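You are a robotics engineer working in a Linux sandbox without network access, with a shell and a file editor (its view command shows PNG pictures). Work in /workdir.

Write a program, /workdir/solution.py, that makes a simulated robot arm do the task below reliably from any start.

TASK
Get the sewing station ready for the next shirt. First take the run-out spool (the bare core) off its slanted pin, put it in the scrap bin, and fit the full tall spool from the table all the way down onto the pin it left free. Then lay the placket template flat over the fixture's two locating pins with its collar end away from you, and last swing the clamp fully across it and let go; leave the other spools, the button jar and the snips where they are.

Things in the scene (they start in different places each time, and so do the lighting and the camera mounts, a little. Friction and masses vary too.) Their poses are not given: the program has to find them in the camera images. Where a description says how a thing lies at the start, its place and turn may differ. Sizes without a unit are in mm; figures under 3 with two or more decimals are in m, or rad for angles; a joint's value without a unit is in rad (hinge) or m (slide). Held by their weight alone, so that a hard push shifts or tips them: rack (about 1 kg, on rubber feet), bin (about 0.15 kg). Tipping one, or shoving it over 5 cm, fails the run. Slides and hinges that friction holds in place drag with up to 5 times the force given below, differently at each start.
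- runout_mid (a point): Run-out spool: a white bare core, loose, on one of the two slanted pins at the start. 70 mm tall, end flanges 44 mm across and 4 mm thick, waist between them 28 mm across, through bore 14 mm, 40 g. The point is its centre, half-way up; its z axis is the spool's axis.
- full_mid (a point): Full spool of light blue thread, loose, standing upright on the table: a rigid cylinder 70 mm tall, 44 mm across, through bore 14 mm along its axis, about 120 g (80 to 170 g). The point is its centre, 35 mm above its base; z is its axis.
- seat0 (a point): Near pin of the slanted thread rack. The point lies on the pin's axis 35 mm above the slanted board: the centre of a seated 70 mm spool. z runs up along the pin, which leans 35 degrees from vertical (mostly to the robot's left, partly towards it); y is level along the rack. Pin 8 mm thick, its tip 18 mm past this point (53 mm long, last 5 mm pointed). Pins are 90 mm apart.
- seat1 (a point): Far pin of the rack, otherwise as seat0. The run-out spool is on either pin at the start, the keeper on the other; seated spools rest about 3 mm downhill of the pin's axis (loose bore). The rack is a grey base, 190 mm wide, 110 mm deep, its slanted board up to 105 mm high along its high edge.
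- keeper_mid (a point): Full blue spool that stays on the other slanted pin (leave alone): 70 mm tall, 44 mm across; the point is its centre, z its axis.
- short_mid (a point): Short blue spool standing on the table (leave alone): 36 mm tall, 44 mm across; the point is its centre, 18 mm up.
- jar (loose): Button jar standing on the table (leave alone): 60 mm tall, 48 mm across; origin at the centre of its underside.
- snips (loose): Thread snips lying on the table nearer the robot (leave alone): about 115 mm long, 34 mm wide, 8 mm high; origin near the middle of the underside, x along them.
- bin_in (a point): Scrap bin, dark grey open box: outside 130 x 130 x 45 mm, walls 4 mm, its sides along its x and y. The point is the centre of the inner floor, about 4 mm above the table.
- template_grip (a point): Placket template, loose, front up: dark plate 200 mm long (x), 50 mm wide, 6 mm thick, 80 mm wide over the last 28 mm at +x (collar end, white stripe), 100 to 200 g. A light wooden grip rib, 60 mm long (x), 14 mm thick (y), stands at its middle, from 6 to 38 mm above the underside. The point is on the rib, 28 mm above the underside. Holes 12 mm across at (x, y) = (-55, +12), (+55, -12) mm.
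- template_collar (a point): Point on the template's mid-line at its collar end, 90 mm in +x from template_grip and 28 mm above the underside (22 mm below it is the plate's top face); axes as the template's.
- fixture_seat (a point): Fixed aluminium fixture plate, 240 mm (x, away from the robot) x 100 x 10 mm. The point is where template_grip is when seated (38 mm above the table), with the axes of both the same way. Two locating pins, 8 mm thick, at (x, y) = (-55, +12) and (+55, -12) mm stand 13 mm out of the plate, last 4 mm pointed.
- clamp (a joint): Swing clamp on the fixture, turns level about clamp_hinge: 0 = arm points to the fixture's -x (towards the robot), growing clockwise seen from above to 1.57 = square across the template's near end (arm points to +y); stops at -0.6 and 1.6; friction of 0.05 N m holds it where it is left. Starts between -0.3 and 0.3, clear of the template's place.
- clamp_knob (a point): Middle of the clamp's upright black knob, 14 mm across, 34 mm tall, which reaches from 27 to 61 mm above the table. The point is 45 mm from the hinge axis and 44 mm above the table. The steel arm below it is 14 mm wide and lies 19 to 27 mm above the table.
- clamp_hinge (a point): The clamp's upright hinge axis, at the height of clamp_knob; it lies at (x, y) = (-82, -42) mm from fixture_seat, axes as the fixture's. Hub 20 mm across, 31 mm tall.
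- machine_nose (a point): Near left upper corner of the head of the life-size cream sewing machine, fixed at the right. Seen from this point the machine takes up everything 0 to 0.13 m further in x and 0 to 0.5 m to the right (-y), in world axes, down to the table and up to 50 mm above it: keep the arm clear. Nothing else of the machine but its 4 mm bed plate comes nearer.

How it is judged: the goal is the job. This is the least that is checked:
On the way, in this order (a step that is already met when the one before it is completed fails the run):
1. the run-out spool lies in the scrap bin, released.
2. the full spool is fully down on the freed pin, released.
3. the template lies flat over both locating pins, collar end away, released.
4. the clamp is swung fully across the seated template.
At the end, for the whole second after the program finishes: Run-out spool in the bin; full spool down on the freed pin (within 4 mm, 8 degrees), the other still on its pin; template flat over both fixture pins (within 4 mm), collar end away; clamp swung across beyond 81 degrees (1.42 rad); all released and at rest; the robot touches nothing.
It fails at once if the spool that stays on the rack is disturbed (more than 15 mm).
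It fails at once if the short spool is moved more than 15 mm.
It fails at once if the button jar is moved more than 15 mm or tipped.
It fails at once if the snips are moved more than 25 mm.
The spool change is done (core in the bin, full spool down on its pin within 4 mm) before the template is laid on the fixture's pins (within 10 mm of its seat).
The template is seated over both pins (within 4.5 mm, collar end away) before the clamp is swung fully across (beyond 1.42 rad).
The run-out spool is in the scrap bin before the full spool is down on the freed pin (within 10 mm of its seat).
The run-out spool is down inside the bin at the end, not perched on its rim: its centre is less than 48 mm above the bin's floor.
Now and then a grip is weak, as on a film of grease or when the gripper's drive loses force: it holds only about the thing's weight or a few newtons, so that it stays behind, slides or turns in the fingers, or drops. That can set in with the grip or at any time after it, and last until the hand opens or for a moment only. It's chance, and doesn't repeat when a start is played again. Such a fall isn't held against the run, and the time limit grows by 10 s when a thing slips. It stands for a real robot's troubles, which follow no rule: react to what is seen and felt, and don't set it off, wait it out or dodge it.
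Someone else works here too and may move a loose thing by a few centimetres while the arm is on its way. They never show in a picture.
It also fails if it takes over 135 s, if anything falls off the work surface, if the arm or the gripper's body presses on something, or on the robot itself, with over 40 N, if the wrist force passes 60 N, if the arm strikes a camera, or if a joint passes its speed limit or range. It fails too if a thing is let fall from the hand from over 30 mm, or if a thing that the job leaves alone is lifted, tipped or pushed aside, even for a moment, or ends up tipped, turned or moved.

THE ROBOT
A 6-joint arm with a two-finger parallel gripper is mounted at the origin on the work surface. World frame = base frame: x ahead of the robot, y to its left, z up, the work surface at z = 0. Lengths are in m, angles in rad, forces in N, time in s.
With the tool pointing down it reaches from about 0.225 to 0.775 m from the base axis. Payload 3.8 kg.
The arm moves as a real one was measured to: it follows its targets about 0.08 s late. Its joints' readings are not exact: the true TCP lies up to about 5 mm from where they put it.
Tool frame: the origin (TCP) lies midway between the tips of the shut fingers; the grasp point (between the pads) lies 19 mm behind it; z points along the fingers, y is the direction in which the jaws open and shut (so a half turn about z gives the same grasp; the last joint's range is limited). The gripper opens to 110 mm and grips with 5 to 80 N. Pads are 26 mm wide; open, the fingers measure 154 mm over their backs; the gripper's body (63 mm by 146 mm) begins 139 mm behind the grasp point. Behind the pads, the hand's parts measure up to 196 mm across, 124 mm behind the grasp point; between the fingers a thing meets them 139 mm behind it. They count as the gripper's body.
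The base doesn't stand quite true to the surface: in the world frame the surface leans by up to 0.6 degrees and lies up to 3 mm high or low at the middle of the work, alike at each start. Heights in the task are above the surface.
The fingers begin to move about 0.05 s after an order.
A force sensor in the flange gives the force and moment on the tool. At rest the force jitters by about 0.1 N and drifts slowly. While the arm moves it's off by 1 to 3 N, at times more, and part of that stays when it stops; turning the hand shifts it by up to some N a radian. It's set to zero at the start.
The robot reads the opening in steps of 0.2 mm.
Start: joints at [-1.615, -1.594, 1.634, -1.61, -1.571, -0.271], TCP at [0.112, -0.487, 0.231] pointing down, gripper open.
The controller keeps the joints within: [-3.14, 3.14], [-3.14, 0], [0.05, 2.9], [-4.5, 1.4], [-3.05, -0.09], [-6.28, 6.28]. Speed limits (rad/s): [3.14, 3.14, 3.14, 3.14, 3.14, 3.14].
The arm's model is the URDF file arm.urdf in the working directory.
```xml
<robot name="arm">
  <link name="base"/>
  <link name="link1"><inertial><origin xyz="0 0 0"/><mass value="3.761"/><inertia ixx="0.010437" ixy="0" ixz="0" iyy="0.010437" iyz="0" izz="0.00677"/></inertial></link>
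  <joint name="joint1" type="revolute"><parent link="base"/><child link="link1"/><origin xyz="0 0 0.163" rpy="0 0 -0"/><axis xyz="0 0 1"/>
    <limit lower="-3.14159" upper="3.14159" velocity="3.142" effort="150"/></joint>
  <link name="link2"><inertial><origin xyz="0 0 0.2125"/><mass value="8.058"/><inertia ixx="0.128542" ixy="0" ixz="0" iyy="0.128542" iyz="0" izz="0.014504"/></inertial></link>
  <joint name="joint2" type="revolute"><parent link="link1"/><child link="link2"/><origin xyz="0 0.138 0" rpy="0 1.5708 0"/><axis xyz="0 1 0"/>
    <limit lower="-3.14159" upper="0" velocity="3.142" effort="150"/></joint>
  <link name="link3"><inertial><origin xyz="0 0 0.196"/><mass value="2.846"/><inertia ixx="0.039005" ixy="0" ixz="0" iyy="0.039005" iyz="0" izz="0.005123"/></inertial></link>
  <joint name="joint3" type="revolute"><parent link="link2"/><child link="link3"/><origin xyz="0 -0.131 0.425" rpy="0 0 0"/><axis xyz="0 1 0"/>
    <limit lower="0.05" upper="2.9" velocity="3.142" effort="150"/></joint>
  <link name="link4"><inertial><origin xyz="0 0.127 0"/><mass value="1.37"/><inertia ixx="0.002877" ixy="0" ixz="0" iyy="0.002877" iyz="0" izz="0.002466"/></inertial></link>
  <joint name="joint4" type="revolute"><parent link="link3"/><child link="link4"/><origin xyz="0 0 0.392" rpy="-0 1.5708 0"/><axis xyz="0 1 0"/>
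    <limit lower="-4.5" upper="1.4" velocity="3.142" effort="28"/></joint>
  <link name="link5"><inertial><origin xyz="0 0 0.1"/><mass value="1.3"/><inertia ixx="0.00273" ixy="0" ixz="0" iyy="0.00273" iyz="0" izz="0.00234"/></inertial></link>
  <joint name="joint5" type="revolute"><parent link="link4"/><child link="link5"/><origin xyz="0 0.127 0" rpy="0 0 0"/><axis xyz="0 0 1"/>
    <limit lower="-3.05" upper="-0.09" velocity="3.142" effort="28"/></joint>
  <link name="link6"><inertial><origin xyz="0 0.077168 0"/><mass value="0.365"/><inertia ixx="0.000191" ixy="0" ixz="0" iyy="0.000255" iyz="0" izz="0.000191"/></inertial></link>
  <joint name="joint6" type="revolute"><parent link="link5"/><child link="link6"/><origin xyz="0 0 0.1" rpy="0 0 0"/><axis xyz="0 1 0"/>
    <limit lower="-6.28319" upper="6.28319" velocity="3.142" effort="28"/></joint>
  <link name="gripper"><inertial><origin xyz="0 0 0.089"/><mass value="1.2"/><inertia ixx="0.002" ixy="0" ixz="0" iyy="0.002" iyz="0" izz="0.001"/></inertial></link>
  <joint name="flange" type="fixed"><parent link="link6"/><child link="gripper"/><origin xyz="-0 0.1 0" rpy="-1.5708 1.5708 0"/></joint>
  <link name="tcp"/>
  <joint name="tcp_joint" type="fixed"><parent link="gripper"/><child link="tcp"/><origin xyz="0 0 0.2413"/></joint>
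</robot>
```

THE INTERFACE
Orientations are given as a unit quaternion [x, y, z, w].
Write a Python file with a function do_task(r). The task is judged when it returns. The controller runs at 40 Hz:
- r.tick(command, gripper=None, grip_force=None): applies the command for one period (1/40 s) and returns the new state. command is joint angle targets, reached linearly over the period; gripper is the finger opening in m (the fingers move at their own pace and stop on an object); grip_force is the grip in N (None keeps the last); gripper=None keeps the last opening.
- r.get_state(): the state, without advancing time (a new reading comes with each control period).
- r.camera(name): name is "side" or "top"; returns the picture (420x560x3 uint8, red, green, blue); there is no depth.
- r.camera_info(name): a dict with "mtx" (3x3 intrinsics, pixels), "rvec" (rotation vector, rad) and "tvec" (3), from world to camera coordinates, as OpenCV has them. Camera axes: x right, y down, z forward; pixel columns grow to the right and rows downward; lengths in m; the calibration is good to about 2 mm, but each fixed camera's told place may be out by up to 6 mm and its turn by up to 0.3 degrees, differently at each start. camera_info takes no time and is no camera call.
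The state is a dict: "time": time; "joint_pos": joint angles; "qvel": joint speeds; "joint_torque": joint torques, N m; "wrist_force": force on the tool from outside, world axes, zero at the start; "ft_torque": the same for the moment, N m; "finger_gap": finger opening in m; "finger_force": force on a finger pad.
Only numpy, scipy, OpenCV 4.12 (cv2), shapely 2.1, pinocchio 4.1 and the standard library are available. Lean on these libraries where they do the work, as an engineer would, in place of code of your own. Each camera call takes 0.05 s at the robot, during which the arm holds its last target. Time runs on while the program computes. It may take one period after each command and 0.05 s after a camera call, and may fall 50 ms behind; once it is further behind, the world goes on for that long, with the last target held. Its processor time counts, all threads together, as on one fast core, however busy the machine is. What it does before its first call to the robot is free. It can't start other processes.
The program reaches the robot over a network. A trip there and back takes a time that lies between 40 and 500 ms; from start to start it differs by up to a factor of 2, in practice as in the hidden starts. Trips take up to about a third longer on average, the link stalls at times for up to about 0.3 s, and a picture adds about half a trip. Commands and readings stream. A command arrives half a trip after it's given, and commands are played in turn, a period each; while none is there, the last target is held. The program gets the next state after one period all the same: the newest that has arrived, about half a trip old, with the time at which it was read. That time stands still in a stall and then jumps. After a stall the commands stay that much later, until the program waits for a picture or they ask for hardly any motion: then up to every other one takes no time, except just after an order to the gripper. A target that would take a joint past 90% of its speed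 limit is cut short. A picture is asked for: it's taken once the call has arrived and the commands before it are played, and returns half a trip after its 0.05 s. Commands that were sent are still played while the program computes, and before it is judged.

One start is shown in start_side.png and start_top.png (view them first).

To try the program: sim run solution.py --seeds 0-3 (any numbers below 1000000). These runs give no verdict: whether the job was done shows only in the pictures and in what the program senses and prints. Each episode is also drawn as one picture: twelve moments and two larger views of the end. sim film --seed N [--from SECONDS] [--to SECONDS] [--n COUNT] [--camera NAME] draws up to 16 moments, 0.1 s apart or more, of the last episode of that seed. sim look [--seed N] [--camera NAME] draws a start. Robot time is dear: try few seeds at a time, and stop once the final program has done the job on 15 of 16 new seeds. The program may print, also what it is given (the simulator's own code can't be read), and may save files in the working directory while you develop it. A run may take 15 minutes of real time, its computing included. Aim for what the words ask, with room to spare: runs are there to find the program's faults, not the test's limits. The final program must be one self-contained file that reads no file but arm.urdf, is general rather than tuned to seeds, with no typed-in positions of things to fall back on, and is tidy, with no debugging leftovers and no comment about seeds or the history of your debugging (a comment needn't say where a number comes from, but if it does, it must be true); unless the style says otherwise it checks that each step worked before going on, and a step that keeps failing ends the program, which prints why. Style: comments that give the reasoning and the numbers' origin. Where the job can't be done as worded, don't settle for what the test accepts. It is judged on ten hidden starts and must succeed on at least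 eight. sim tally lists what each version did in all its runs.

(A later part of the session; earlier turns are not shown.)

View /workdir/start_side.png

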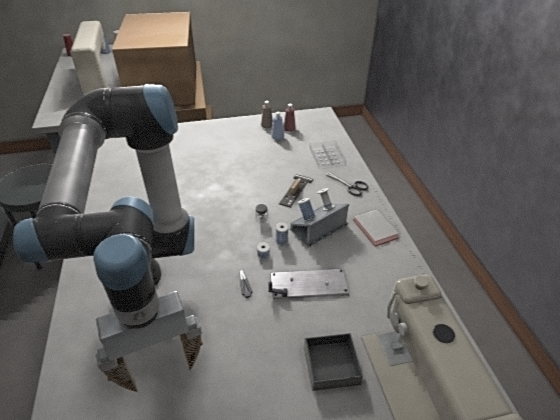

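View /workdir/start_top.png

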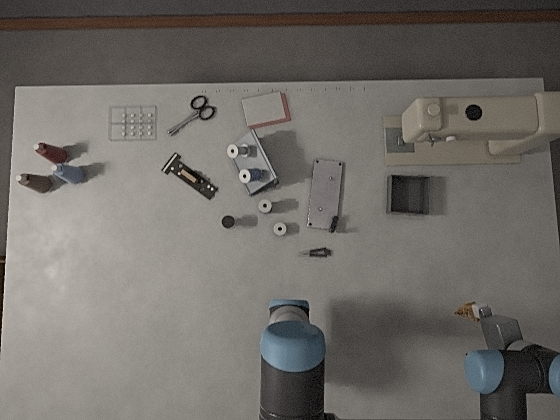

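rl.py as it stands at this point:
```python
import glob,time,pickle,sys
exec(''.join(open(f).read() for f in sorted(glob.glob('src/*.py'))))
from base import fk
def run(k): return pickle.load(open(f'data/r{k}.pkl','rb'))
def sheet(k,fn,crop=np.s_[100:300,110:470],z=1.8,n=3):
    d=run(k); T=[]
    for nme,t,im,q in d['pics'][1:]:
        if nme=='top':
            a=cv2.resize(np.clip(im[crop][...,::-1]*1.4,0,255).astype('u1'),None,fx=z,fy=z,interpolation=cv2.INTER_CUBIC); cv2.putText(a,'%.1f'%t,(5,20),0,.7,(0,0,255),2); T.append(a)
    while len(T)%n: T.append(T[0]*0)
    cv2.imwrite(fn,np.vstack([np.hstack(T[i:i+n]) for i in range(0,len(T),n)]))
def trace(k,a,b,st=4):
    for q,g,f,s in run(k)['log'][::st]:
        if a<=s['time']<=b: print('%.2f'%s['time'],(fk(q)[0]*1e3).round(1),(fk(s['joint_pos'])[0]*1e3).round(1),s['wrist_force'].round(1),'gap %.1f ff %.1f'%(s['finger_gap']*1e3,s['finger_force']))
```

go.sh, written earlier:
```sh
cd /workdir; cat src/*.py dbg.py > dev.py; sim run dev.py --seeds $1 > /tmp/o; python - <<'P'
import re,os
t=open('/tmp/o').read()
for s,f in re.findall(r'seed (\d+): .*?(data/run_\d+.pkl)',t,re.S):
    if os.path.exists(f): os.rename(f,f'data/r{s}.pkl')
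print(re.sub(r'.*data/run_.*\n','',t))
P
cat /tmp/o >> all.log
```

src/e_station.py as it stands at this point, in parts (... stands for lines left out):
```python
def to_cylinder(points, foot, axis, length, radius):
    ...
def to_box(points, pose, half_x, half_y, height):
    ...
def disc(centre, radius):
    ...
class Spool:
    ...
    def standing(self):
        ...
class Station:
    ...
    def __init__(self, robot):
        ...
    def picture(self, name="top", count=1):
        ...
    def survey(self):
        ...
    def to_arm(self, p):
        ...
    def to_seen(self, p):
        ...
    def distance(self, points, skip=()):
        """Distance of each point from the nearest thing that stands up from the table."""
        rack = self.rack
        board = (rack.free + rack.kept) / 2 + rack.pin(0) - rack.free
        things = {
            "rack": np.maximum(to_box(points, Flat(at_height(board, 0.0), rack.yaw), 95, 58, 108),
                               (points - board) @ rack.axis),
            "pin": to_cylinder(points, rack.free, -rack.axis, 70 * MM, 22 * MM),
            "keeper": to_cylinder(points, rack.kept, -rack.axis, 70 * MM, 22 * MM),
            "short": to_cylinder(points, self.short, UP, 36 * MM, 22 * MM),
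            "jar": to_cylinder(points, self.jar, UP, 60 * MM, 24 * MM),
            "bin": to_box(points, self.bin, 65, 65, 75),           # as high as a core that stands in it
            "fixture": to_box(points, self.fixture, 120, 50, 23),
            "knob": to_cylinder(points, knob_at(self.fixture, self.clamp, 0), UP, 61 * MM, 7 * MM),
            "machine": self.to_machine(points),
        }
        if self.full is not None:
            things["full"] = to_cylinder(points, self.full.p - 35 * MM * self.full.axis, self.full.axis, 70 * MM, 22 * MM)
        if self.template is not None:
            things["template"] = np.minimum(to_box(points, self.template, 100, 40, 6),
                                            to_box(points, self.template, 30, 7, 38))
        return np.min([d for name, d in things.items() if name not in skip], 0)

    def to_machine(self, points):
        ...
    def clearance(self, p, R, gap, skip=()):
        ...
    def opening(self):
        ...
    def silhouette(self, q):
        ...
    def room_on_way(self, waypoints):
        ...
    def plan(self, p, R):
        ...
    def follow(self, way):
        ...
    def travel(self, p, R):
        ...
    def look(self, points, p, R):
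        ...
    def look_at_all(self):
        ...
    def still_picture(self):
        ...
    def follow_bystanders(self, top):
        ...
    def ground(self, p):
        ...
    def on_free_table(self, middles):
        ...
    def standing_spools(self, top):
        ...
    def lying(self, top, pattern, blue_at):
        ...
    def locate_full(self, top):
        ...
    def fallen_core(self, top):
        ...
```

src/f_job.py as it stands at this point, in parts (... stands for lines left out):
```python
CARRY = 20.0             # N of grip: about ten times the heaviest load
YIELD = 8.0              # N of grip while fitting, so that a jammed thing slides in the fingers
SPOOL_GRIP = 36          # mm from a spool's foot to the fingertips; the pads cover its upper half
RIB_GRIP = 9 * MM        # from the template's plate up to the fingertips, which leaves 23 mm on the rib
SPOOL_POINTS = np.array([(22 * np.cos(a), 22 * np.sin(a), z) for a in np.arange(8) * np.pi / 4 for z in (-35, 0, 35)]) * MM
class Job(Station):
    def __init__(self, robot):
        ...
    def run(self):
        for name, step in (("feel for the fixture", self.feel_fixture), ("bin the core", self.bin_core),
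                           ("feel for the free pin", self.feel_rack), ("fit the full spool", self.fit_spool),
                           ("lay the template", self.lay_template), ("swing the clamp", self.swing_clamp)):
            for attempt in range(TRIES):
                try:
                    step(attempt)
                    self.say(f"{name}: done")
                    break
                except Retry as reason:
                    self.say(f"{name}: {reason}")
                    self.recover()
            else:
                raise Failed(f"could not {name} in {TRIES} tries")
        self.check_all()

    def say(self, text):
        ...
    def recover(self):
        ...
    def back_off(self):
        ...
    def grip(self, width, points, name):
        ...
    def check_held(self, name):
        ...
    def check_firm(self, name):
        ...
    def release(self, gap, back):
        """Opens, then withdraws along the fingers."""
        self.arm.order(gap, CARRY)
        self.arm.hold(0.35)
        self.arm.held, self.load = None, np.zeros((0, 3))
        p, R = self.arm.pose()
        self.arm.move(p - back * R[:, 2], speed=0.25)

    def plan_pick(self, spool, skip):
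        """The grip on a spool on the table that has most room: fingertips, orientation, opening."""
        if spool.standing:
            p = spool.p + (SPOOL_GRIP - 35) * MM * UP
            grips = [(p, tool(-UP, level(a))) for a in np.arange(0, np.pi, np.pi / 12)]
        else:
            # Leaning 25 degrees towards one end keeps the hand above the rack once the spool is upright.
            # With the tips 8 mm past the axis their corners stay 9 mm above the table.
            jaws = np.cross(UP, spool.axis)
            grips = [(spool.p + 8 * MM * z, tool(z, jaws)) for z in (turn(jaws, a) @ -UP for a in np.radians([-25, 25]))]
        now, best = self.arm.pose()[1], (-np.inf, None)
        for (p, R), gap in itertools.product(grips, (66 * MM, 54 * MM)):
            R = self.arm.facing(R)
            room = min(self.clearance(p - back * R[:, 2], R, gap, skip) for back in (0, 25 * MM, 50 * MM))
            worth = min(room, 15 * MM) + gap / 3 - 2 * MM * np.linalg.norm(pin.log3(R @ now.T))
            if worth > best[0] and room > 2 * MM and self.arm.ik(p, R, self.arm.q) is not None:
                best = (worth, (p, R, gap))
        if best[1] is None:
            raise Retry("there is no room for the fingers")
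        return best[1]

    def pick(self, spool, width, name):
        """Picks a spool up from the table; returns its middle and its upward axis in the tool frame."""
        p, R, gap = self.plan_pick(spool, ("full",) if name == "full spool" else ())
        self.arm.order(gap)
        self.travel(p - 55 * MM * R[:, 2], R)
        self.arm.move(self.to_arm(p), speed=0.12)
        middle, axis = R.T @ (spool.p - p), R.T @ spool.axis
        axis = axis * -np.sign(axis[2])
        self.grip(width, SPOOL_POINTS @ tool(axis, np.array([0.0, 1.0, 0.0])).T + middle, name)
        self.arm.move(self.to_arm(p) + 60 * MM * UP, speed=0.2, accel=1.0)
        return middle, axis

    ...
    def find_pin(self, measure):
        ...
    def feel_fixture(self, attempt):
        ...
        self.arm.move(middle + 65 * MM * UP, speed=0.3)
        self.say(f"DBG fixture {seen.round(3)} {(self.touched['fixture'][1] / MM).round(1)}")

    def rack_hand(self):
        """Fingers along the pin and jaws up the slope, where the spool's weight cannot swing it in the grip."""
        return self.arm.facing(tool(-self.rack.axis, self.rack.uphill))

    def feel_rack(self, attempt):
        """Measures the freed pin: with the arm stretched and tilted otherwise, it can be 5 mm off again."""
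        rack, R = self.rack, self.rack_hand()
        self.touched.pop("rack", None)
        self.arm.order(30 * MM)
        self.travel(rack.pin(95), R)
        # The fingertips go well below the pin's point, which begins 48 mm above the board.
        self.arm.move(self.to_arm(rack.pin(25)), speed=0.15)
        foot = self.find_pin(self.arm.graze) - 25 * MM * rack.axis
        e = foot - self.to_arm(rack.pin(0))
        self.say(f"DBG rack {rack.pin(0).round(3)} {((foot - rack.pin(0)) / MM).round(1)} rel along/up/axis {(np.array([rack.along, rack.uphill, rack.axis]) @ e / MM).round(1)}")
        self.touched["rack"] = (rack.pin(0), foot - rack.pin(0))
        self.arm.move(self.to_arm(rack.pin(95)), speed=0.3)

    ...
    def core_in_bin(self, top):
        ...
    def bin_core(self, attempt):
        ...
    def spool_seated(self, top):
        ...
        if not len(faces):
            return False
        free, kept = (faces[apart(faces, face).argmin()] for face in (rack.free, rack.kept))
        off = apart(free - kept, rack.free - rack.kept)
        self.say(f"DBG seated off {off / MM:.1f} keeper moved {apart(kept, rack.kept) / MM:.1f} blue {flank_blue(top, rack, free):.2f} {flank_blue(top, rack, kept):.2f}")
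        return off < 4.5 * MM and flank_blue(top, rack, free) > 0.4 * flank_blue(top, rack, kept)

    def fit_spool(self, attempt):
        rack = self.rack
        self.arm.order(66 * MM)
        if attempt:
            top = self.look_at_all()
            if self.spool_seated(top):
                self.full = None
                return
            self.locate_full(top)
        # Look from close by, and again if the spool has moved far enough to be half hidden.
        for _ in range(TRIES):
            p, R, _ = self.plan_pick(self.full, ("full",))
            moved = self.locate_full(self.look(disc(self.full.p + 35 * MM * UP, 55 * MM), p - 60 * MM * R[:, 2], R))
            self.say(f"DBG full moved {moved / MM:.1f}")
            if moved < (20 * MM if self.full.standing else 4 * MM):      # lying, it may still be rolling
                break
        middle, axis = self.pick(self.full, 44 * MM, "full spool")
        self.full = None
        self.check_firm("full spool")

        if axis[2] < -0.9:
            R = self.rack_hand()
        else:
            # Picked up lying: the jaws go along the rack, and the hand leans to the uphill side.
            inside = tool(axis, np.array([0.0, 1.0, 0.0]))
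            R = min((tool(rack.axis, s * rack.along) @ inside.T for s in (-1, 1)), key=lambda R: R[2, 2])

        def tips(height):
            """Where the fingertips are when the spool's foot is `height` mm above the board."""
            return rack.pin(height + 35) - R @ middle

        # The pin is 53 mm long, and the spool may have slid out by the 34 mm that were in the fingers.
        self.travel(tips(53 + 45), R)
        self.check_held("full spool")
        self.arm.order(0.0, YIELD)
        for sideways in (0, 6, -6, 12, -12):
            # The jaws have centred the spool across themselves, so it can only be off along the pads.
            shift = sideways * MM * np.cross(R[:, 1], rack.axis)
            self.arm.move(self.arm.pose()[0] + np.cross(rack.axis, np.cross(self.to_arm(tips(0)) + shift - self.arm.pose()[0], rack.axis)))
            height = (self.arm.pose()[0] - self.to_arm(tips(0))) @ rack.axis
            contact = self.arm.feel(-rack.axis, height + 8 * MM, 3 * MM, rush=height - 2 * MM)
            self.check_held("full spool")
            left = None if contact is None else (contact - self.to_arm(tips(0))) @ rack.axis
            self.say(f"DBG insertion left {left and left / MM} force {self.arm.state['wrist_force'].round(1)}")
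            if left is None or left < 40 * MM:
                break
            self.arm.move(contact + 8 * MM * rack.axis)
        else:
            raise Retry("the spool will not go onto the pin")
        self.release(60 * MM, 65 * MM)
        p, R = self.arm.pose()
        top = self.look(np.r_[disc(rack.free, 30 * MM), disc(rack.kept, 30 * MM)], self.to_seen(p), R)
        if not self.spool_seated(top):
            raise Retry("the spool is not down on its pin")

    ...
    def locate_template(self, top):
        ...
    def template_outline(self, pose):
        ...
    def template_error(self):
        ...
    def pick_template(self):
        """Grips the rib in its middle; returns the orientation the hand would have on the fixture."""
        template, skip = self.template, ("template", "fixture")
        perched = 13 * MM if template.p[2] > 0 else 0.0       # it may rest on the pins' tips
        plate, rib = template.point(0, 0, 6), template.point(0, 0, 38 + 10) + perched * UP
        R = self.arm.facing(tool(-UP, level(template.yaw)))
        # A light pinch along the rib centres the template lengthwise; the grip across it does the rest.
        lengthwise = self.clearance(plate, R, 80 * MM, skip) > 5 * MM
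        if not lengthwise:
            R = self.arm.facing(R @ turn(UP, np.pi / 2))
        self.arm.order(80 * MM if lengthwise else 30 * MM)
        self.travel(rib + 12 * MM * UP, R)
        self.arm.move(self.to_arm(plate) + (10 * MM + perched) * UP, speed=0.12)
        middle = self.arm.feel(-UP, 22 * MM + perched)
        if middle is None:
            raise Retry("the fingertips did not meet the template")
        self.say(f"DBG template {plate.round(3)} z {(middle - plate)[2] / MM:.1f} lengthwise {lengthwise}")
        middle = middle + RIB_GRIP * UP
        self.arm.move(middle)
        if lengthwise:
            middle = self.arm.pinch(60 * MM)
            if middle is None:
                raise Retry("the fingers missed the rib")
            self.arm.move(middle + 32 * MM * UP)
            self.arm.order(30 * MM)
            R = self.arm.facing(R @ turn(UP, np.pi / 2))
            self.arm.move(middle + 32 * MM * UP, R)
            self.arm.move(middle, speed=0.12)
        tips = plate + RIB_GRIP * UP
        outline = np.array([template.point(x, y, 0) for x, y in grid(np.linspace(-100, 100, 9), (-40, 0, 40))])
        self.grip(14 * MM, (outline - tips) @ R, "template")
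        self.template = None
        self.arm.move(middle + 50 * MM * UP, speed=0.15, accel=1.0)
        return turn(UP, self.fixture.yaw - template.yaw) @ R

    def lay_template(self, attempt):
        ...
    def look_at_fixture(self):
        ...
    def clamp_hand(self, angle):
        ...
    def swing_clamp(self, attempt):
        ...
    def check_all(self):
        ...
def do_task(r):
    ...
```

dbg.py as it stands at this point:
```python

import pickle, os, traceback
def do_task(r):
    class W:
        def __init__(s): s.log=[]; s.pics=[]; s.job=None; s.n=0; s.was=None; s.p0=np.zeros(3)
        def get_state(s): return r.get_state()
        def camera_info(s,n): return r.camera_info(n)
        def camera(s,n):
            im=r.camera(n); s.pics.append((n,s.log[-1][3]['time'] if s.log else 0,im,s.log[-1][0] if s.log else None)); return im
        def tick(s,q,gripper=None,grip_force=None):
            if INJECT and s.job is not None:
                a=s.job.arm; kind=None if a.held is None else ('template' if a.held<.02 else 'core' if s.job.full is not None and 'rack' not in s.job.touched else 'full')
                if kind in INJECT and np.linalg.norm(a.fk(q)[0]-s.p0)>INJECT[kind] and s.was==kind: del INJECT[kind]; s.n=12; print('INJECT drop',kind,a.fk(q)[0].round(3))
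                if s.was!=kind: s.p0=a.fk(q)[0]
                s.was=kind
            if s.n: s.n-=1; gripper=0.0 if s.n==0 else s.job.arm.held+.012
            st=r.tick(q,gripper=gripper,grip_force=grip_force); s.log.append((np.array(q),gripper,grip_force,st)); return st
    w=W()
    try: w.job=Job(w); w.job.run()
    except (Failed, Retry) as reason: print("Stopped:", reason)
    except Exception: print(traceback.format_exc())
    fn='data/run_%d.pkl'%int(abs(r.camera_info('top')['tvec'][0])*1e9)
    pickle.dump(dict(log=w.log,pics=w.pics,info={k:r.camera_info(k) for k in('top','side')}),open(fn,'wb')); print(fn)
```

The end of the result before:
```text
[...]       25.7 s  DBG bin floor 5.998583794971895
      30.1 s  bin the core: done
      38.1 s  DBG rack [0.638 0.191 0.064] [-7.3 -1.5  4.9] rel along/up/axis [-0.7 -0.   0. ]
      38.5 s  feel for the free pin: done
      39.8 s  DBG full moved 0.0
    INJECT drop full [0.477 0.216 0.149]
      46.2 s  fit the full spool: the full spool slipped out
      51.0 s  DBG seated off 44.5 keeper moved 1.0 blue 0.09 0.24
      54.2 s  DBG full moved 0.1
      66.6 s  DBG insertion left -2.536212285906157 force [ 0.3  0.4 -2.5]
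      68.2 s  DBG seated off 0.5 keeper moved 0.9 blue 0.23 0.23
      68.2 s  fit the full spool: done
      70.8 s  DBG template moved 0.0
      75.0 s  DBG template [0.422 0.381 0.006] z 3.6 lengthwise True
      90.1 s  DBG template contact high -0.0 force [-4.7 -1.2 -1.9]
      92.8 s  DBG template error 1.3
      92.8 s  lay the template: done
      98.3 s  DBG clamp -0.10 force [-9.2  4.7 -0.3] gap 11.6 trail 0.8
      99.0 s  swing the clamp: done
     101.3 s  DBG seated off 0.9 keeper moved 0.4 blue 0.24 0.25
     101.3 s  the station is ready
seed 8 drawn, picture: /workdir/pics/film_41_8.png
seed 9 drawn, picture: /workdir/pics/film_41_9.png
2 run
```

```bash
cd /workdir; python - <<'E'
exec(open('ed.py').read())
rep(S,'''            "fixture": to_box(points, self.fixture, 120, 50, 23),
''','''            "fixture": np.minimum(to_box(points, self.fixture, 120, 50, 10), to_box(points, self.fixture, 59, 16, 23)),
''')
sub(J,"    def plan_pick","    def pick(",'''    def plan_pick(self, spool, width):
        """The grip on a loose spool that has most room: fingertips, orientation, opening."""
        if spool.standing:
            p = spool.p + (SPOOL_GRIP - 35) * MM * UP
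            grips = [(p, tool(-UP, level(a))) for a in np.arange(0, np.pi, np.pi / 12)]
        else:
            # Leaning 25 degrees towards one end keeps the hand above the rack once the full spool is on its pin.
            # With the tips 8 mm past the axis their corners stay 9 mm above the table.
            jaws = np.cross(UP, spool.axis)
            fingers = [turn(jaws, a) @ -UP for a in np.radians([-25, 25] if spool is self.full else [0])]
            grips = [(spool.p + depth * MM * z, tool(z, jaws)) for z in fingers for depth in (8, 4)]
        skip = ("full",) if spool is self.full else ()
        now, best = self.arm.pose()[1], (-np.inf, None)
        for (p, R), gap in itertools.product(grips, width + np.array([22, 10]) * MM):
            R = self.arm.facing(R)
            room = min(self.clearance(p - back * R[:, 2], R, gap, skip) for back in (0, 25 * MM, 50 * MM))
            # Room counts up to 15 mm; then a wide opening, a deep grip and a short turn of the wrist.
            worth = min(room, 15 * MM) + gap / 3 - p[2] / 2 - 2 * MM * np.linalg.norm(pin.log3(R @ now.T))
            if worth > best[0] and room > 1.5 * MM and self.arm.ik(p, R, self.arm.q) is not None:
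                best = (worth, (p, R, gap))
        if best[1] is None:
            raise Retry("there is no room for the fingers")
        return best[1]

''')
rep(J,'self.plan_pick(spool, ("full",) if name == "full spool" else ())','self.plan_pick(spool, width)')
rep(J,'self.plan_pick(self.full, ("full",))','self.plan_pick(self.full, 44 * MM)')
sub(J,"    def fit_spool","        # Look from close by",'''    def follow_rack(self, top):
        """If a knock has shifted the keeper, the rack went with it, and the pin has to be felt for again."""
        faces = top.lift(find_bores(top, self.fixture), RACK_TOP)
        shift = min(faces - self.rack.kept, key=np.linalg.norm, default=np.zeros(3))
        if 3 * MM < np.linalg.norm(shift) < 20 * MM:
            self.rack = Rack(self.rack.free + shift, self.rack.kept + shift, self.rack.yaw)
            self.touched.pop("rack", None)

    def fit_spool(self, attempt):
        if attempt:
            top = self.look_at_all()
            if self.spool_seated(top):
                self.full = None
                return
            self.follow_rack(top)
            self.locate_full(top)
        if "rack" not in self.touched:
            self.feel_rack()
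        rack = self.rack
        self.arm.order(66 * MM)
''')
rep(J,"def feel_rack(self, attempt):","def feel_rack(self):")
rep(J,'''        self.touched.pop("rack", None)
        self.arm.order(30''','''        self.arm.order(30''')
rep(J,'''                           ("feel for the free pin", self.feel_rack), ("fit the full spool", self.fit_spool),
                           ("lay the template", self.lay_template), ("swing the clamp", self.swing_clamp)):''','''                           ("fit the full spool", self.fit_spool), ("lay the template", self.lay_template),
                           ("swing the clamp", self.swing_clamp)):''')
rep(J,'''        else:
            raise Retry("the spool will not''','''        else:
            del self.touched["rack"]
            raise Retry("the spool will not''')
rep(J,'''        self.check_all()
''','''        if self.arm.state["time"] < 128:                      # the last look takes up to 4 s of the 135
            self.check_all()
''')
s=open('dbg.py').read()
s=s.replace("                if s.was!=kind","""                if kind and 's'+kind in INJECT and np.linalg.norm(a.fk(q)[0]-s.p0)>.12 and s.was==kind: s.n=INJECT.pop('s'+kind); s.w=.006; print('INJECT slide',kind)
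                if kind and 'o'+kind in INJECT and s.was==kind:
                    key='rack' if kind=='full' else 'fixture'; s.keep=(key,s.job.touched[key]); p,e=s.job.touched[key]
                    s.job.touched[key]=(p,e+INJECT.pop('o'+kind)*(s.job.rack.along if kind=='full' else unit([1,1,0]))); print('INJECT offset',kind)
                if kind is None and s.keep: s.job.touched[s.keep[0]]=s.keep[1]; s.keep=None
                if s.was!=kind""").replace("s.job.arm.held+.012","s.job.arm.held+s.w").replace("s.n=12;","s.n=12; s.w=.012;").replace("s.n=0;","s.n=0; s.keep=None;").replace("if INJECT and s.job","if s.job")
open('dbg.py','w').write(s)
E
bash go.sh 12 core=0.2,ofull=0.009,otemplate=0.008 ; bash go.sh 15-16 sfull=4,template=0.3; bash go.sh 17 stemplate=4,score=4
```

```text
seed 12: ran (130.71 s, 0.94 s of it while the program computed)
  peaks (forces smoothed over 0.04 s; joint_speed as a share of its limit): {'wrist_N': 20.56, 'joint_speed': 0.71}
  printed:
      10.8 s  DBG fixture [ 0.491 -0.216  0.01 ] [ 0.6 -2.5  6.2]
      10.8 s  feel for the fixture: done
    INJECT drop core [0.598 0.103 0.261]
      22.2 s  bin the core: the core slipped out
      36.3 s  DBG bin floor 26.72395499070744
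      41.2 s  bin the core: done
      48.0 s  DBG rack [0.69  0.179 0.064] [-2.  -2.5  5.6] rel along/up/axis [-2.4 -1.1  0. ]
      50.8 s  DBG full moved 0.1
    INJECT offset full
      63.5 s  DBG insertion left 53.860354976030436 force [ 0.7  1.  -1.6]
      68.0 s  DBG insertion left -1.0514911310656192 force [ 0.6  1.6 -1.8]
      69.9 s  DBG seated off 0.3 keeper moved 0.1 blue 0.20 0.21
      69.9 s  fit the full spool: done
      72.2 s  DBG template moved 0.1
      77.0 s  DBG template [0.426 0.498 0.006] z 3.0 lengthwise True
    INJECT offset template
      83.3 s  lay the template: the template slipped out
      98.1 s  DBG template moved 0.0
     103.6 s  DBG template [0.427 0.498 0.006] z 2.9 lengthwise True
     118.8 s  DBG template contact high -0.7 force [ 0.6 -0.8 -0.4]
     120.9 s  DBG template error 0.2
     120.9 s  lay the template: done
     126.4 s  DBG clamp -0.08 force [-3.4  1.2 -2.9] gap 11.0 trail 0.6
     127.2 s  swing the clamp: done
     129.1 s  DBG seated off 0.4 keeper moved 0.2 blue 0.20 0.21
     129.1 s  the station is ready
seed 12 drawn, picture: /workdir/pics/film_42_12.png
1 run

seed 15: ran (77.18 s, 1.62 s of it while the program computed)
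  peaks (forces smoothed over 0.04 s; joint_speed as a share of its limit): {'wrist_N': 23.4, 'joint_speed': 0.71}
  printed:
      10.7 s  DBG fixture [ 0.495 -0.062  0.01 ] [ 0.5 -1.8  4.9]
      10.7 s  feel for the fixture: done
      24.9 s  DBG bin floor 9.844437522690395
      29.7 s  bin the core: done
      36.7 s  DBG rack [0.66  0.242 0.064] [-0.9 -2.7  5.1] rel along/up/axis [-1.6  0.5  0. ]
      39.4 s  DBG full moved 0.5
    INJECT slide full
      52.0 s  DBG insertion left 24.440396732888026 force [-2.1 -1.8 -0.5]
      53.7 s  DBG seated off 2.0 keeper moved 1.8 blue 0.16 0.17
      53.7 s  fit the full spool: done
      55.9 s  DBG template moved 0.1
      61.3 s  DBG template [0.476 0.42  0.006] z 2.8 lengthwise True
    INJECT drop template [0.507 0.201 0.228]
      70.7 s  lay the template: the template slipped out
      72.9 s  lay the template: cannot see the template
      74.0 s  lay the template: cannot see the template
      75.1 s  lay the template: cannot see the template
    Stopped: could not lay the template in 4 tries
seed 16: ran (109.32 s, 0.94 s of it while the program computed)
  peaks (forces smoothed over 0.04 s; joint_speed as a share of its limit): {'wrist_N': 21.57, 'joint_speed': 0.71}; upsets: ['bin was moved 20 mm at 2.8 s']
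  printed:
      12.3 s  DBG fixture [ 0.541 -0.082  0.01 ] [3.4 6.6 5. ]
      12.3 s  feel for the fixture: done
      28.6 s  DBG bin floor 6.133600412857959
      33.2 s  bin the core: done
      41.5 s  DBG rack [0.585 0.248 0.064] [2.3 6.  5. ] rel along/up/axis [-1.2 -0.   0. ]
      44.5 s  DBG full moved 0.2
    INJECT slide full
      52.1 s  fit the full spool: the full spool slipped out
      57.7 s  DBG seated off 51.7 keeper moved 0.5 blue 0.05 0.24
      64.8 s  DBG full moved 0.2
      68.3 s  fit the full spool: no clear way to [0.551 0.321 0.166]
      77.3 s  DBG seated off 51.6 keeper moved 0.4 blue 0.05 0.24
      82.3 s  DBG full moved 0.1
      85.9 s  fit the full spool: no clear way to [0.551 0.321 0.166]
      94.9 s  DBG seated off 51.7 keeper moved 0.4 blue 0.05 0.24
     100.0 s  DBG full moved 0.1
     103.5 s  fit the full spool: no clear way to [0.552 0.319 0.17 ]
    Stopped: could not fit the full spool in 4 tries
seed 15 drawn, picture: /workdir/pics/film_44_15.png
seed 16 drawn, picture: /workdir/pics/film_44_16.png
2 run

seed 17: ran (131.95 s, 0.4 s of it while the program computed)
  peaks (forces smoothed over 0.04 s; joint_speed as a share of its limit): {'wrist_N': 19.27, 'joint_speed': 0.72}
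  printed:
      12.5 s  DBG fixture [ 0.556 -0.205  0.01 ] [ 7.3 -5.2  5.9]
      12.5 s  feel for the fixture: done
    INJECT slide core
      23.3 s  bin the core: the core slipped out
      40.6 s  DBG bin floor 8.145916355917015
      45.2 s  bin the core: done
      53.5 s  DBG rack [0.63  0.025 0.064] [ 7.  -5.3  5.9] rel along/up/axis [-0.3 -0.   0. ]
      55.6 s  DBG full moved 0.1
      70.6 s  DBG insertion left 3.5639314735617695 force [-1.5 -2.6 -0.8]
      72.7 s  DBG seated off 0.3 keeper moved 0.6 blue 0.15 0.16
      72.7 s  fit the full spool: done
      74.5 s  DBG template moved 0.1
      80.1 s  DBG template [0.559 0.255 0.006] z 2.9 lengthwise True
    INJECT slide template
      90.4 s  lay the template: the template slipped out
      95.8 s  DBG template moved 0.0
     101.4 s  DBG template [0.56  0.255 0.006] z 3.0 lengthwise True
     116.7 s  DBG template contact high 2.8 force [-1.4 -2.  -0.3]
     121.0 s  DBG template top high -0.3
     123.9 s  DBG template error 0.6
     123.9 s  lay the template: done
     129.5 s  DBG clamp 0.10 force [-3.5  1.  -0.2] gap 11.0 trail 0.7
     130.2 s  swing the clamp: done
seed 17 drawn, picture: /workdir/pics/film_45_17.png
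1 run
```

```bash
cd /workdir; python -c "
from rl import *
trace(12,34.6,37,4);print();trace(12,81,98.5,12);print();trace(16,64.5,78,14)
T=[]
for k,t in ((12,42),(15,76),(16,58),(17,120+4)):
    im=[p for p in run(k)['pics'] if p[0]=='top' and p[1]<t][-1][2]
    T.append(cv2.resize(np.clip(im[90:340,110:470,::-1]*1.4,0,255).astype('u1'),None,fx=2.6,fy=2.6,interpolation=cv2.INTER_CUBIC))
cv2.imwrite('/tmp/a.png',np.vstack([np.hstack(T[:2]),np.hstack(T[2:])]))
"
```

View /tmp/a.png

```text
34.67 [ 390.9 -432.5   82.6] [ 390.9 -432.5   98.1] [-1.1 -0.2 -0.2] gap 25.2 ff 20.0
34.77 [ 390.9 -432.5   64.2] [ 390.9 -432.5   98.1] [-1.3 -0.1 -0.2] gap 25.7 ff 8.0
34.87 [ 390.9 -432.5   45.8] [ 391.  -432.6   97.5] [-0.9 -0.3  0.2] gap 25.7 ff 8.0
34.96 [ 390.9 -432.5   33.7] [ 391.1 -432.7   92.1] [-0.5 -0.2  2.2] gap 25.6 ff 8.0
35.07 [ 390.9 -432.5   30.2] [ 391.1 -432.8   76.7] [-0.6  0.9  0.2] gap 25.6 ff 8.0
35.16 [ 390.9 -432.5   30.2] [ 391.  -432.6   59.4] [-1.1  0.2 -0.1] gap 25.6 ff 8.0
35.27 [ 390.9 -432.5   30.2] [ 390.8 -432.3   39.9] [-1.4 -0.7 -1.8] gap 25.6 ff 8.0
35.37 [ 390.9 -432.5   30.2] [ 390.7 -432.1   31.8] [-1.3 -0.  -1.7] gap 25.6 ff 8.0
35.47 [ 390.9 -432.5   30.2] [ 390.8 -432.3   30. ] [-0.9  0.3  0.7] gap 25.6 ff 8.0
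35.57 [ 390.9 -432.5   30.2] [ 390.9 -432.4   30.1] [-0.4  0.6  0.5] gap 25.6 ff 8.0
35.67 [ 390.9 -432.5   28.7] [ 390.9 -432.5   30.1] [-0.8  0.5  0.3] gap 25.6 ff 8.0
35.77 [ 390.9 -432.5   25.9] [ 390.9 -432.5   30.1] [-0.5  0.5  0.4] gap 25.6 ff 8.0
35.88 [ 390.9 -432.5   23. ] [ 390.9 -432.5   30.1] [-0.4  0.5  0.2] gap 25.6 ff 8.0
35.97 [ 390.9 -432.5   20.2] [ 390.9 -432.5   30. ] [-0.8  0.6  1.3] gap 25.6 ff 8.0
36.06 [ 390.9 -432.5   18.7] [ 391.  -432.6   28.1] [-0.6  0.7  1.5] gap 25.6 ff 8.0
36.17 [ 390.9 -432.5   16. ] [ 391.  -432.6   24.9] [-1.   2.9 11.6] gap 25.6 ff 8.0
36.27 [ 390.9 -432.5   24.2] [ 391.8 -433.    23. ] [ 2.9  3.2 16.5] gap 25.6 ff 8.0
36.38 [ 390.9 -432.5   25.2] [ 392.1 -433.3   21.3] [ 2.7  3.1 18. ] gap 25.6 ff 8.0
36.47 [ 390.9 -432.5   25.2] [ 392.1 -433.4   19.5] [ 2.7  2.3 18.3] gap 25.6 ff 8.0
36.57 [ 390.9 -432.5   25.2] [ 391.8 -433.2   18.4] [ 1.7 -2.5  4.4] gap 25.6 ff 8.0
36.67 [ 390.9 -432.5   25.2] [ 391.1 -432.7   24.6] [-0.3  0.1  0.9] gap 27.4 ff 0.6
36.77 [ 390.9 -432.5   27.7] [ 391.  -432.6   25.4] [-0.5  0.3 -0.4] gap 52.3 ff 0.0
36.87 [ 390.9 -432.5   40.4] [ 390.9 -432.5   25.2] [-0.3  0.1 -0.6] gap 57.3 ff 0.0
36.98 [ 390.9 -432.5   62.2] [ 390.9 -432.5   25.2] [-0.1  0.1 -0.2] gap 57.9 ff 0.0

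81.27 [424.7 495.9  18. ] [424.6 495.7  21.1] [ 0.7 -0.2 -0.1] gap 30.0 ff 0.0
81.56 [424.7 495.9  18. ] [424.7 495.9  17.9] [ 1.5 -0.6  0.5] gap 30.0 ff 0.0
81.87 [424.7 495.9  18. ] [424.7 495.9  18. ] [ 1.2 -0.3  0.3] gap 25.1 ff 0.0
82.16 [424.7 495.9  18. ] [424.7 495.9  18. ] [ 1.6 -0.4  0.3] gap 12.4 ff 20.0
82.46 [424.7 495.9  33.8] [424.7 495.9  18. ] [ 1.5 -0.4  0.5] gap 13.8 ff 3.1
82.75 [424.7 495.9  67.2] [424.5 495.7  25. ] [ 0.8 -1.5 -1.4] gap 13.6 ff 3.1
83.05 [424.7 495.9  68. ] [424.9 496.1  63.2] [ 1.7 -0.8  0.3] gap 0.5 ff 0.0
83.37 [424.7 495.9  68. ] [424.7 495.9  68. ] [ 0.9 -0.3 -0.4] gap 0.5 ff 0.0
83.66 [424.1 494.   68.3] [424.7 495.9  68. ] [ 0.7 -0.6 -0.3] gap 0.5 ff 0.0
83.95 [419.9 480.5  70.6] [424.5 495.1  68.1] [ 1.3 -0.3 -0.2] gap 0.5 ff 0.0
84.25 [409.4 447.4  76.3] [421.4 485.4  69.7] [ 1.2 -0.5 -0. ] gap 0.5 ff 0.0
84.56 [391.6 391.   86. ] [412.2 456.5  74.7] [ 1.8  0.5 -0.2] gap 0.5 ff 0.0
84.86 [366.5 312.   99.5] [396.1 405.3  83.5] [ 1.1 -0.1 -0.7] gap 0.5 ff 0.0
85.16 [335.4 213.6 116.4] [372.7 331.   96.3] [ 0.1 -0.4  1.2] gap 0.5 ff 0.0
85.47 [300.  101.7 135.7] [341.9 233.6 113.1] [ 2.5 -0.4 -0.5] gap 0.5 ff 0.0
85.77 [262.5 -16.8 156. ] [307.3 123.6 132. ] [ 0.9 -1.4 -0.2] gap 0.5 ff 0.0
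86.07 [ 225.4 -133.9  176.1] [270.2   5.9 152.2] [1.7 0.3 0.1] gap 0.5 ff 0.0
86.36 [ 191.2 -242.1  194.7] [ 233.9 -108.7  171.9] [1.2 0.9 0.6] gap 0.5 ff 0.0
86.67 [ 161.9 -334.5  210.6] [ 197.7 -222.2  191.4] [ 3.   1.5 -0.5] gap 0.5 ff 0.0
86.95 [ 139.2 -406.3  222.9] [ 168.8 -313.2  207. ] [ 1.9  0.4 -0.5] gap 0.5 ff 0.0
87.27 [ 123.9 -454.7  231.2] [ 143.1 -394.1  220.8] [2.3 0.6 0.4] gap 0.5 ff 0.0
87.56 [ 115.7 -480.7  235.7] [ 126.7 -445.9  229.7] [1.4 1.  0.6] gap 0.5 ff 0.0
87.86 [ 113.  -489.2  237.1] [ 116.9 -476.7  234.9] [1.1 1.3 0.3] gap 0.5 ff 0.0
88.65 [ 112.8 -489.7  237.2] [ 112.8 -489.7  237.2] [1.9 1.3 0.3] gap 0.5 ff 0.0
89.07 [ 112.9 -489.3  237.2] [ 112.8 -489.7  237.2] [1.9 1.1 0.4] gap 0.5 ff 0.0
89.37 [ 113.6 -486.6  236.7] [ 112.9 -489.5  237.2] [1.7 1.4 0.2] gap 0.5 ff 0.0
89.67 [ 115.2 -479.9  235.7] [ 113.4 -487.3  236.8] [1.3 0.4 0.2] gap 0.5 ff 0.0
89.97 [ 118.2 -467.8  233.8] [ 114.9 -481.4  235.9] [2.3 0.  0.1] gap 0.5 ff 0.0
90.27 [ 122.7 -449.4  230.9] [ 117.5 -470.6  234.2] [1.  0.2 0.4] gap 0.5 ff 0.0
90.56 [ 128.8 -424.   227. ] [ 121.5 -454.   231.6] [1.3 0.2 0. ] gap 0.5 ff 0.0
90.86 [ 136.7 -391.6  221.9] [ 127.1 -430.9  228.1] [ 2.   0.  -0.3] gap 0.5 ff 0.0
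91.17 [ 146.3 -352.2  215.8] [ 135.1 -398.3  223. ] [ 1.9 -0.6  0.7] gap 0.5 ff 0.0
91.47 [ 157.5 -306.1  208.6] [ 144.3 -360.2  217.1] [ 2.3 -0.7  0.4] gap 0.5 ff 0.0
91.76 [ 170.1 -254.1  200.5] [ 154.6 -318.1  210.5] [ 1.5 -0.   0.2] gap 0.5 ff 0.0
92.07 [ 184.1 -196.9  191.6] [ 167.3 -266.   202.4] [ 0.7 -0.6  0.1] gap 0.5 ff 0.0
92.38 [ 199.  -135.5  182. ] [ 181.3 -208.3  193.4] [ 1.6 -1.1  0.2] gap 0.5 ff 0.0
92.67 [214.7 -71.1 172. ] [ 195.7 -149.4  184.2] [ 0.8 -0.6 -0.3] gap 0.5 ff 0.0
92.97 [230.8  -4.7 161.7] [211.3 -85.6 174.3] [ 0.2 -0.9  0.4] gap 0.5 ff 0.0
93.27 [247.1  62.3 151.2] [227.4 -19.7 164. ] [ 0.7 -1.7  0.4] gap 0.5 ff 0.0
93.57 [263.2 128.6 140.9] [243.6  47.2 153.6] [ 0.8 -1.4 -0.5] gap 0.5 ff 0.0
93.88 [278.9 193.1 130.8] [260.2 115.8 143. ] [ 0.8 -2.6 -0. ] gap 0.5 ff 0.0
94.17 [293.8 254.5 121.3] [275.5 179.  133.1] [ 1.7 -0.7  0.4] gap 0.5 ff 0.0
94.47 [307.8 311.7 112.4] [290.6 241.2 123.4] [ 0.5 -0.9 -0. ] gap 0.5 ff 0.0
94.78 [320.4 363.7 104.3] [305.2 300.9 114.1] [ 0.1 -1.2 -0.2] gap 0.5 ff 0.0
95.07 [331.6 409.7  97.1] [317.7 352.6 106. ] [ 0.6 -1.1  0.4] gap 0.5 ff 0.0
95.37 [341.2 449.1  90.9] [329.3 400.   98.6] [-0.5 -0.9 -0.3] gap 0.5 ff 0.0
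95.67 [349.1 481.6  85.9] [339.2 441.   92.2] [-0.  -1.2 -0.6] gap 0.5 ff 0.0
95.97 [355.2 506.9  81.9] [347.5 475.   86.9] [-0.8 -1.7  0.7] gap 0.5 ff 0.0
96.28 [359.7 525.4  79.1] [354.2 502.5  82.6] [ 0.3 -0.7  0.5] gap 0.5 ff 0.0
96.57 [362.7 537.5  77.2] [358.9 521.8  79.6] [-0.1 -0.7 -0.1] gap 0.5 ff 0.0
96.87 [364.3 544.2  76.1] [362.1 535.3  77.5] [-0.9 -0.4 -0.3] gap 0.5 ff 0.0
97.17 [365.  546.9  75.7] [364.  543.1  76.3] [-0.7 -0.6  0.1] gap 0.5 ff 0.0
97.46 [365.1 547.3  75.6] [364.9 546.5  75.8] [-0.6 -0.5 -0.1] gap 0.5 ff 0.0
98.26 [365.1 547.3  93.2] [365.1 547.3  75.6] [-0.9 -0.9 -0.7] gap 0.5 ff 0.0

64.98 [376.2 297.6  74. ] [375.  297.8  74.1] [2.9 2.1 1.8] gap 66.1 ff 0.0
65.33 [416.7 290.   69.3] [375.1 297.8  74.1] [2.7 2.  1.7] gap 61.6 ff 0.0
65.68 [427.4 288.2  46. ] [416.3 289.9  69.5] [2.6 2.1 1.4] gap 53.9 ff 0.0
66.03 [439.1 286.1  20.4] [423.9 288.9  53.7] [2.4 1.8 2.9] gap 53.9 ff 0.0
66.38 [439.4 286.   19.7] [437.8 286.2  22.7] [2.9 1.6 1. ] gap 53.9 ff 0.0
66.73 [439.4 286.   19.7] [439.4 286.   19.7] [3.3 1.9 2. ] gap 53.9 ff 0.0
67.08 [439.4 286.   19.7] [439.4 286.   19.7] [3.1 1.6 2. ] gap 41.8 ff 19.9
67.43 [439.4 286.   28.9] [439.4 286.   19.7] [3.  2.  1.9] gap 41.8 ff 20.0
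67.78 [439.4 286.   78.8] [439.1 285.9  22.1] [ 2.7  1.9 -1.1] gap 41.8 ff 19.9
68.12 [439.4 286.   79.7] [439.6 286.2  72.3] [2.7 2.2 1.1] gap 41.8 ff 19.9
68.48 [439.4 286.   79. ] [439.3 286.   79.6] [3.3 1.9 0.5] gap 41.8 ff 19.9
68.83 [439.4 286.   69.6] [439.3 286.   79.6] [3.3 1.9 0.5] gap 42.5 ff 8.0
69.18 [439.4 286.   62.1] [439.3 286.   71.1] [2.9 2.2 1.2] gap 42.5 ff 8.0
69.53 [439.4 286.   55.1] [439.3 286.   64.1] [2.8 2.2 0.9] gap 42.5 ff 8.0
69.88 [439.4 286.   47.5] [439.3 286.   56.9] [3.  1.9 1.8] gap 42.5 ff 8.0
70.22 [439.4 286.   39.1] [439.3 286.   48.8] [3.5 1.9 1.1] gap 42.5 ff 8.0
70.57 [439.4 286.   31.2] [439.3 286.   40.8] [3.1 1.6 1.2] gap 42.5 ff 8.0
70.93 [439.4 286.   23.8] [439.3 286.   33. ] [2.4 1.9 0.5] gap 42.5 ff 8.0
71.28 [439.4 286.   19.7] [439.4 286.   25.8] [3.7 2.1 1.6] gap 42.5 ff 8.0
71.62 [439.4 286.   17.9] [439.4 286.   19.7] [2.4 2.1 2.6] gap 42.5 ff 8.0
71.97 [439.4 286.   19.6] [439.9 286.2  19.2] [ 0.7  1.6 10.4] gap 42.5 ff 8.1
72.33 [439.4 286.   19.9] [440.2 286.3  19. ] [2.7 1.9 9.2] gap 42.7 ff 8.0
72.67 [421.  289.3  59.9] [439.4 286.   19.9] [2.9 2.  1.5] gap 57.8 ff 0.0
73.03 [414.4 290.4  74.2] [428.6 287.7  42.4] [3.8 1.2 0.3] gap 57.8 ff 0.0
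73.38 [410.4 280.1  76.4] [414.5 290.5  74.4] [2.9 1.8 1.5] gap 57.8 ff 0.0
73.73 [393.8 237.2  85.4] [412.  284.2  75.4] [3.2 2.3 1.4] gap 57.8 ff 0.0
74.08 [361.5 153.9 102.9] [398.5 249.4  82.8] [3.4 2.7 1.7] gap 57.8 ff 0.0
74.42 [316.   36.4 127.6] [371.3 179.   97.6] [2.5 2.4 1.6] gap 57.8 ff 0.0
74.77 [ 263.1 -100.1  156.2] [329.   69.2 120.8] [ 2.1  1.9 -0.3] gap 57.8 ff 0.0
75.12 [ 210.5 -235.9  184.7] [276.3 -67.6 149.5] [2.7 2.8 1.1] gap 57.8 ff 0.0
75.48 [ 165.7 -351.4  209. ] [ 221.5 -208.2  179.1] [ 2.8  0.2 -1.4] gap 57.8 ff 0.0
75.83 [ 134.5 -431.9  225.8] [ 174.4 -329.2  204.4] [-0.2 -0.1 -0.4] gap 57.8 ff 0.0
76.17 [ 119.  -472.   234.3] [ 140.6 -416.3  222.6] [-0.9 -0.1  0.6] gap 57.8 ff 0.0
76.53 [ 115.6 -480.7  236.1] [ 121.4 -465.8  232.9] [-0.4 -0.  -0.2] gap 57.8 ff 0.0
77.56 [ 115.7 -480.4  236. ] [ 115.6 -480.7  236.1] [-0.7  0.4  0.1] gap 57.8 ff 0.0
77.88 [ 119.2 -469.8  233.8] [ 115.6 -480.7  236.1] [-0.7  0.6  0.5] gap 65.1 ff 0.0
```

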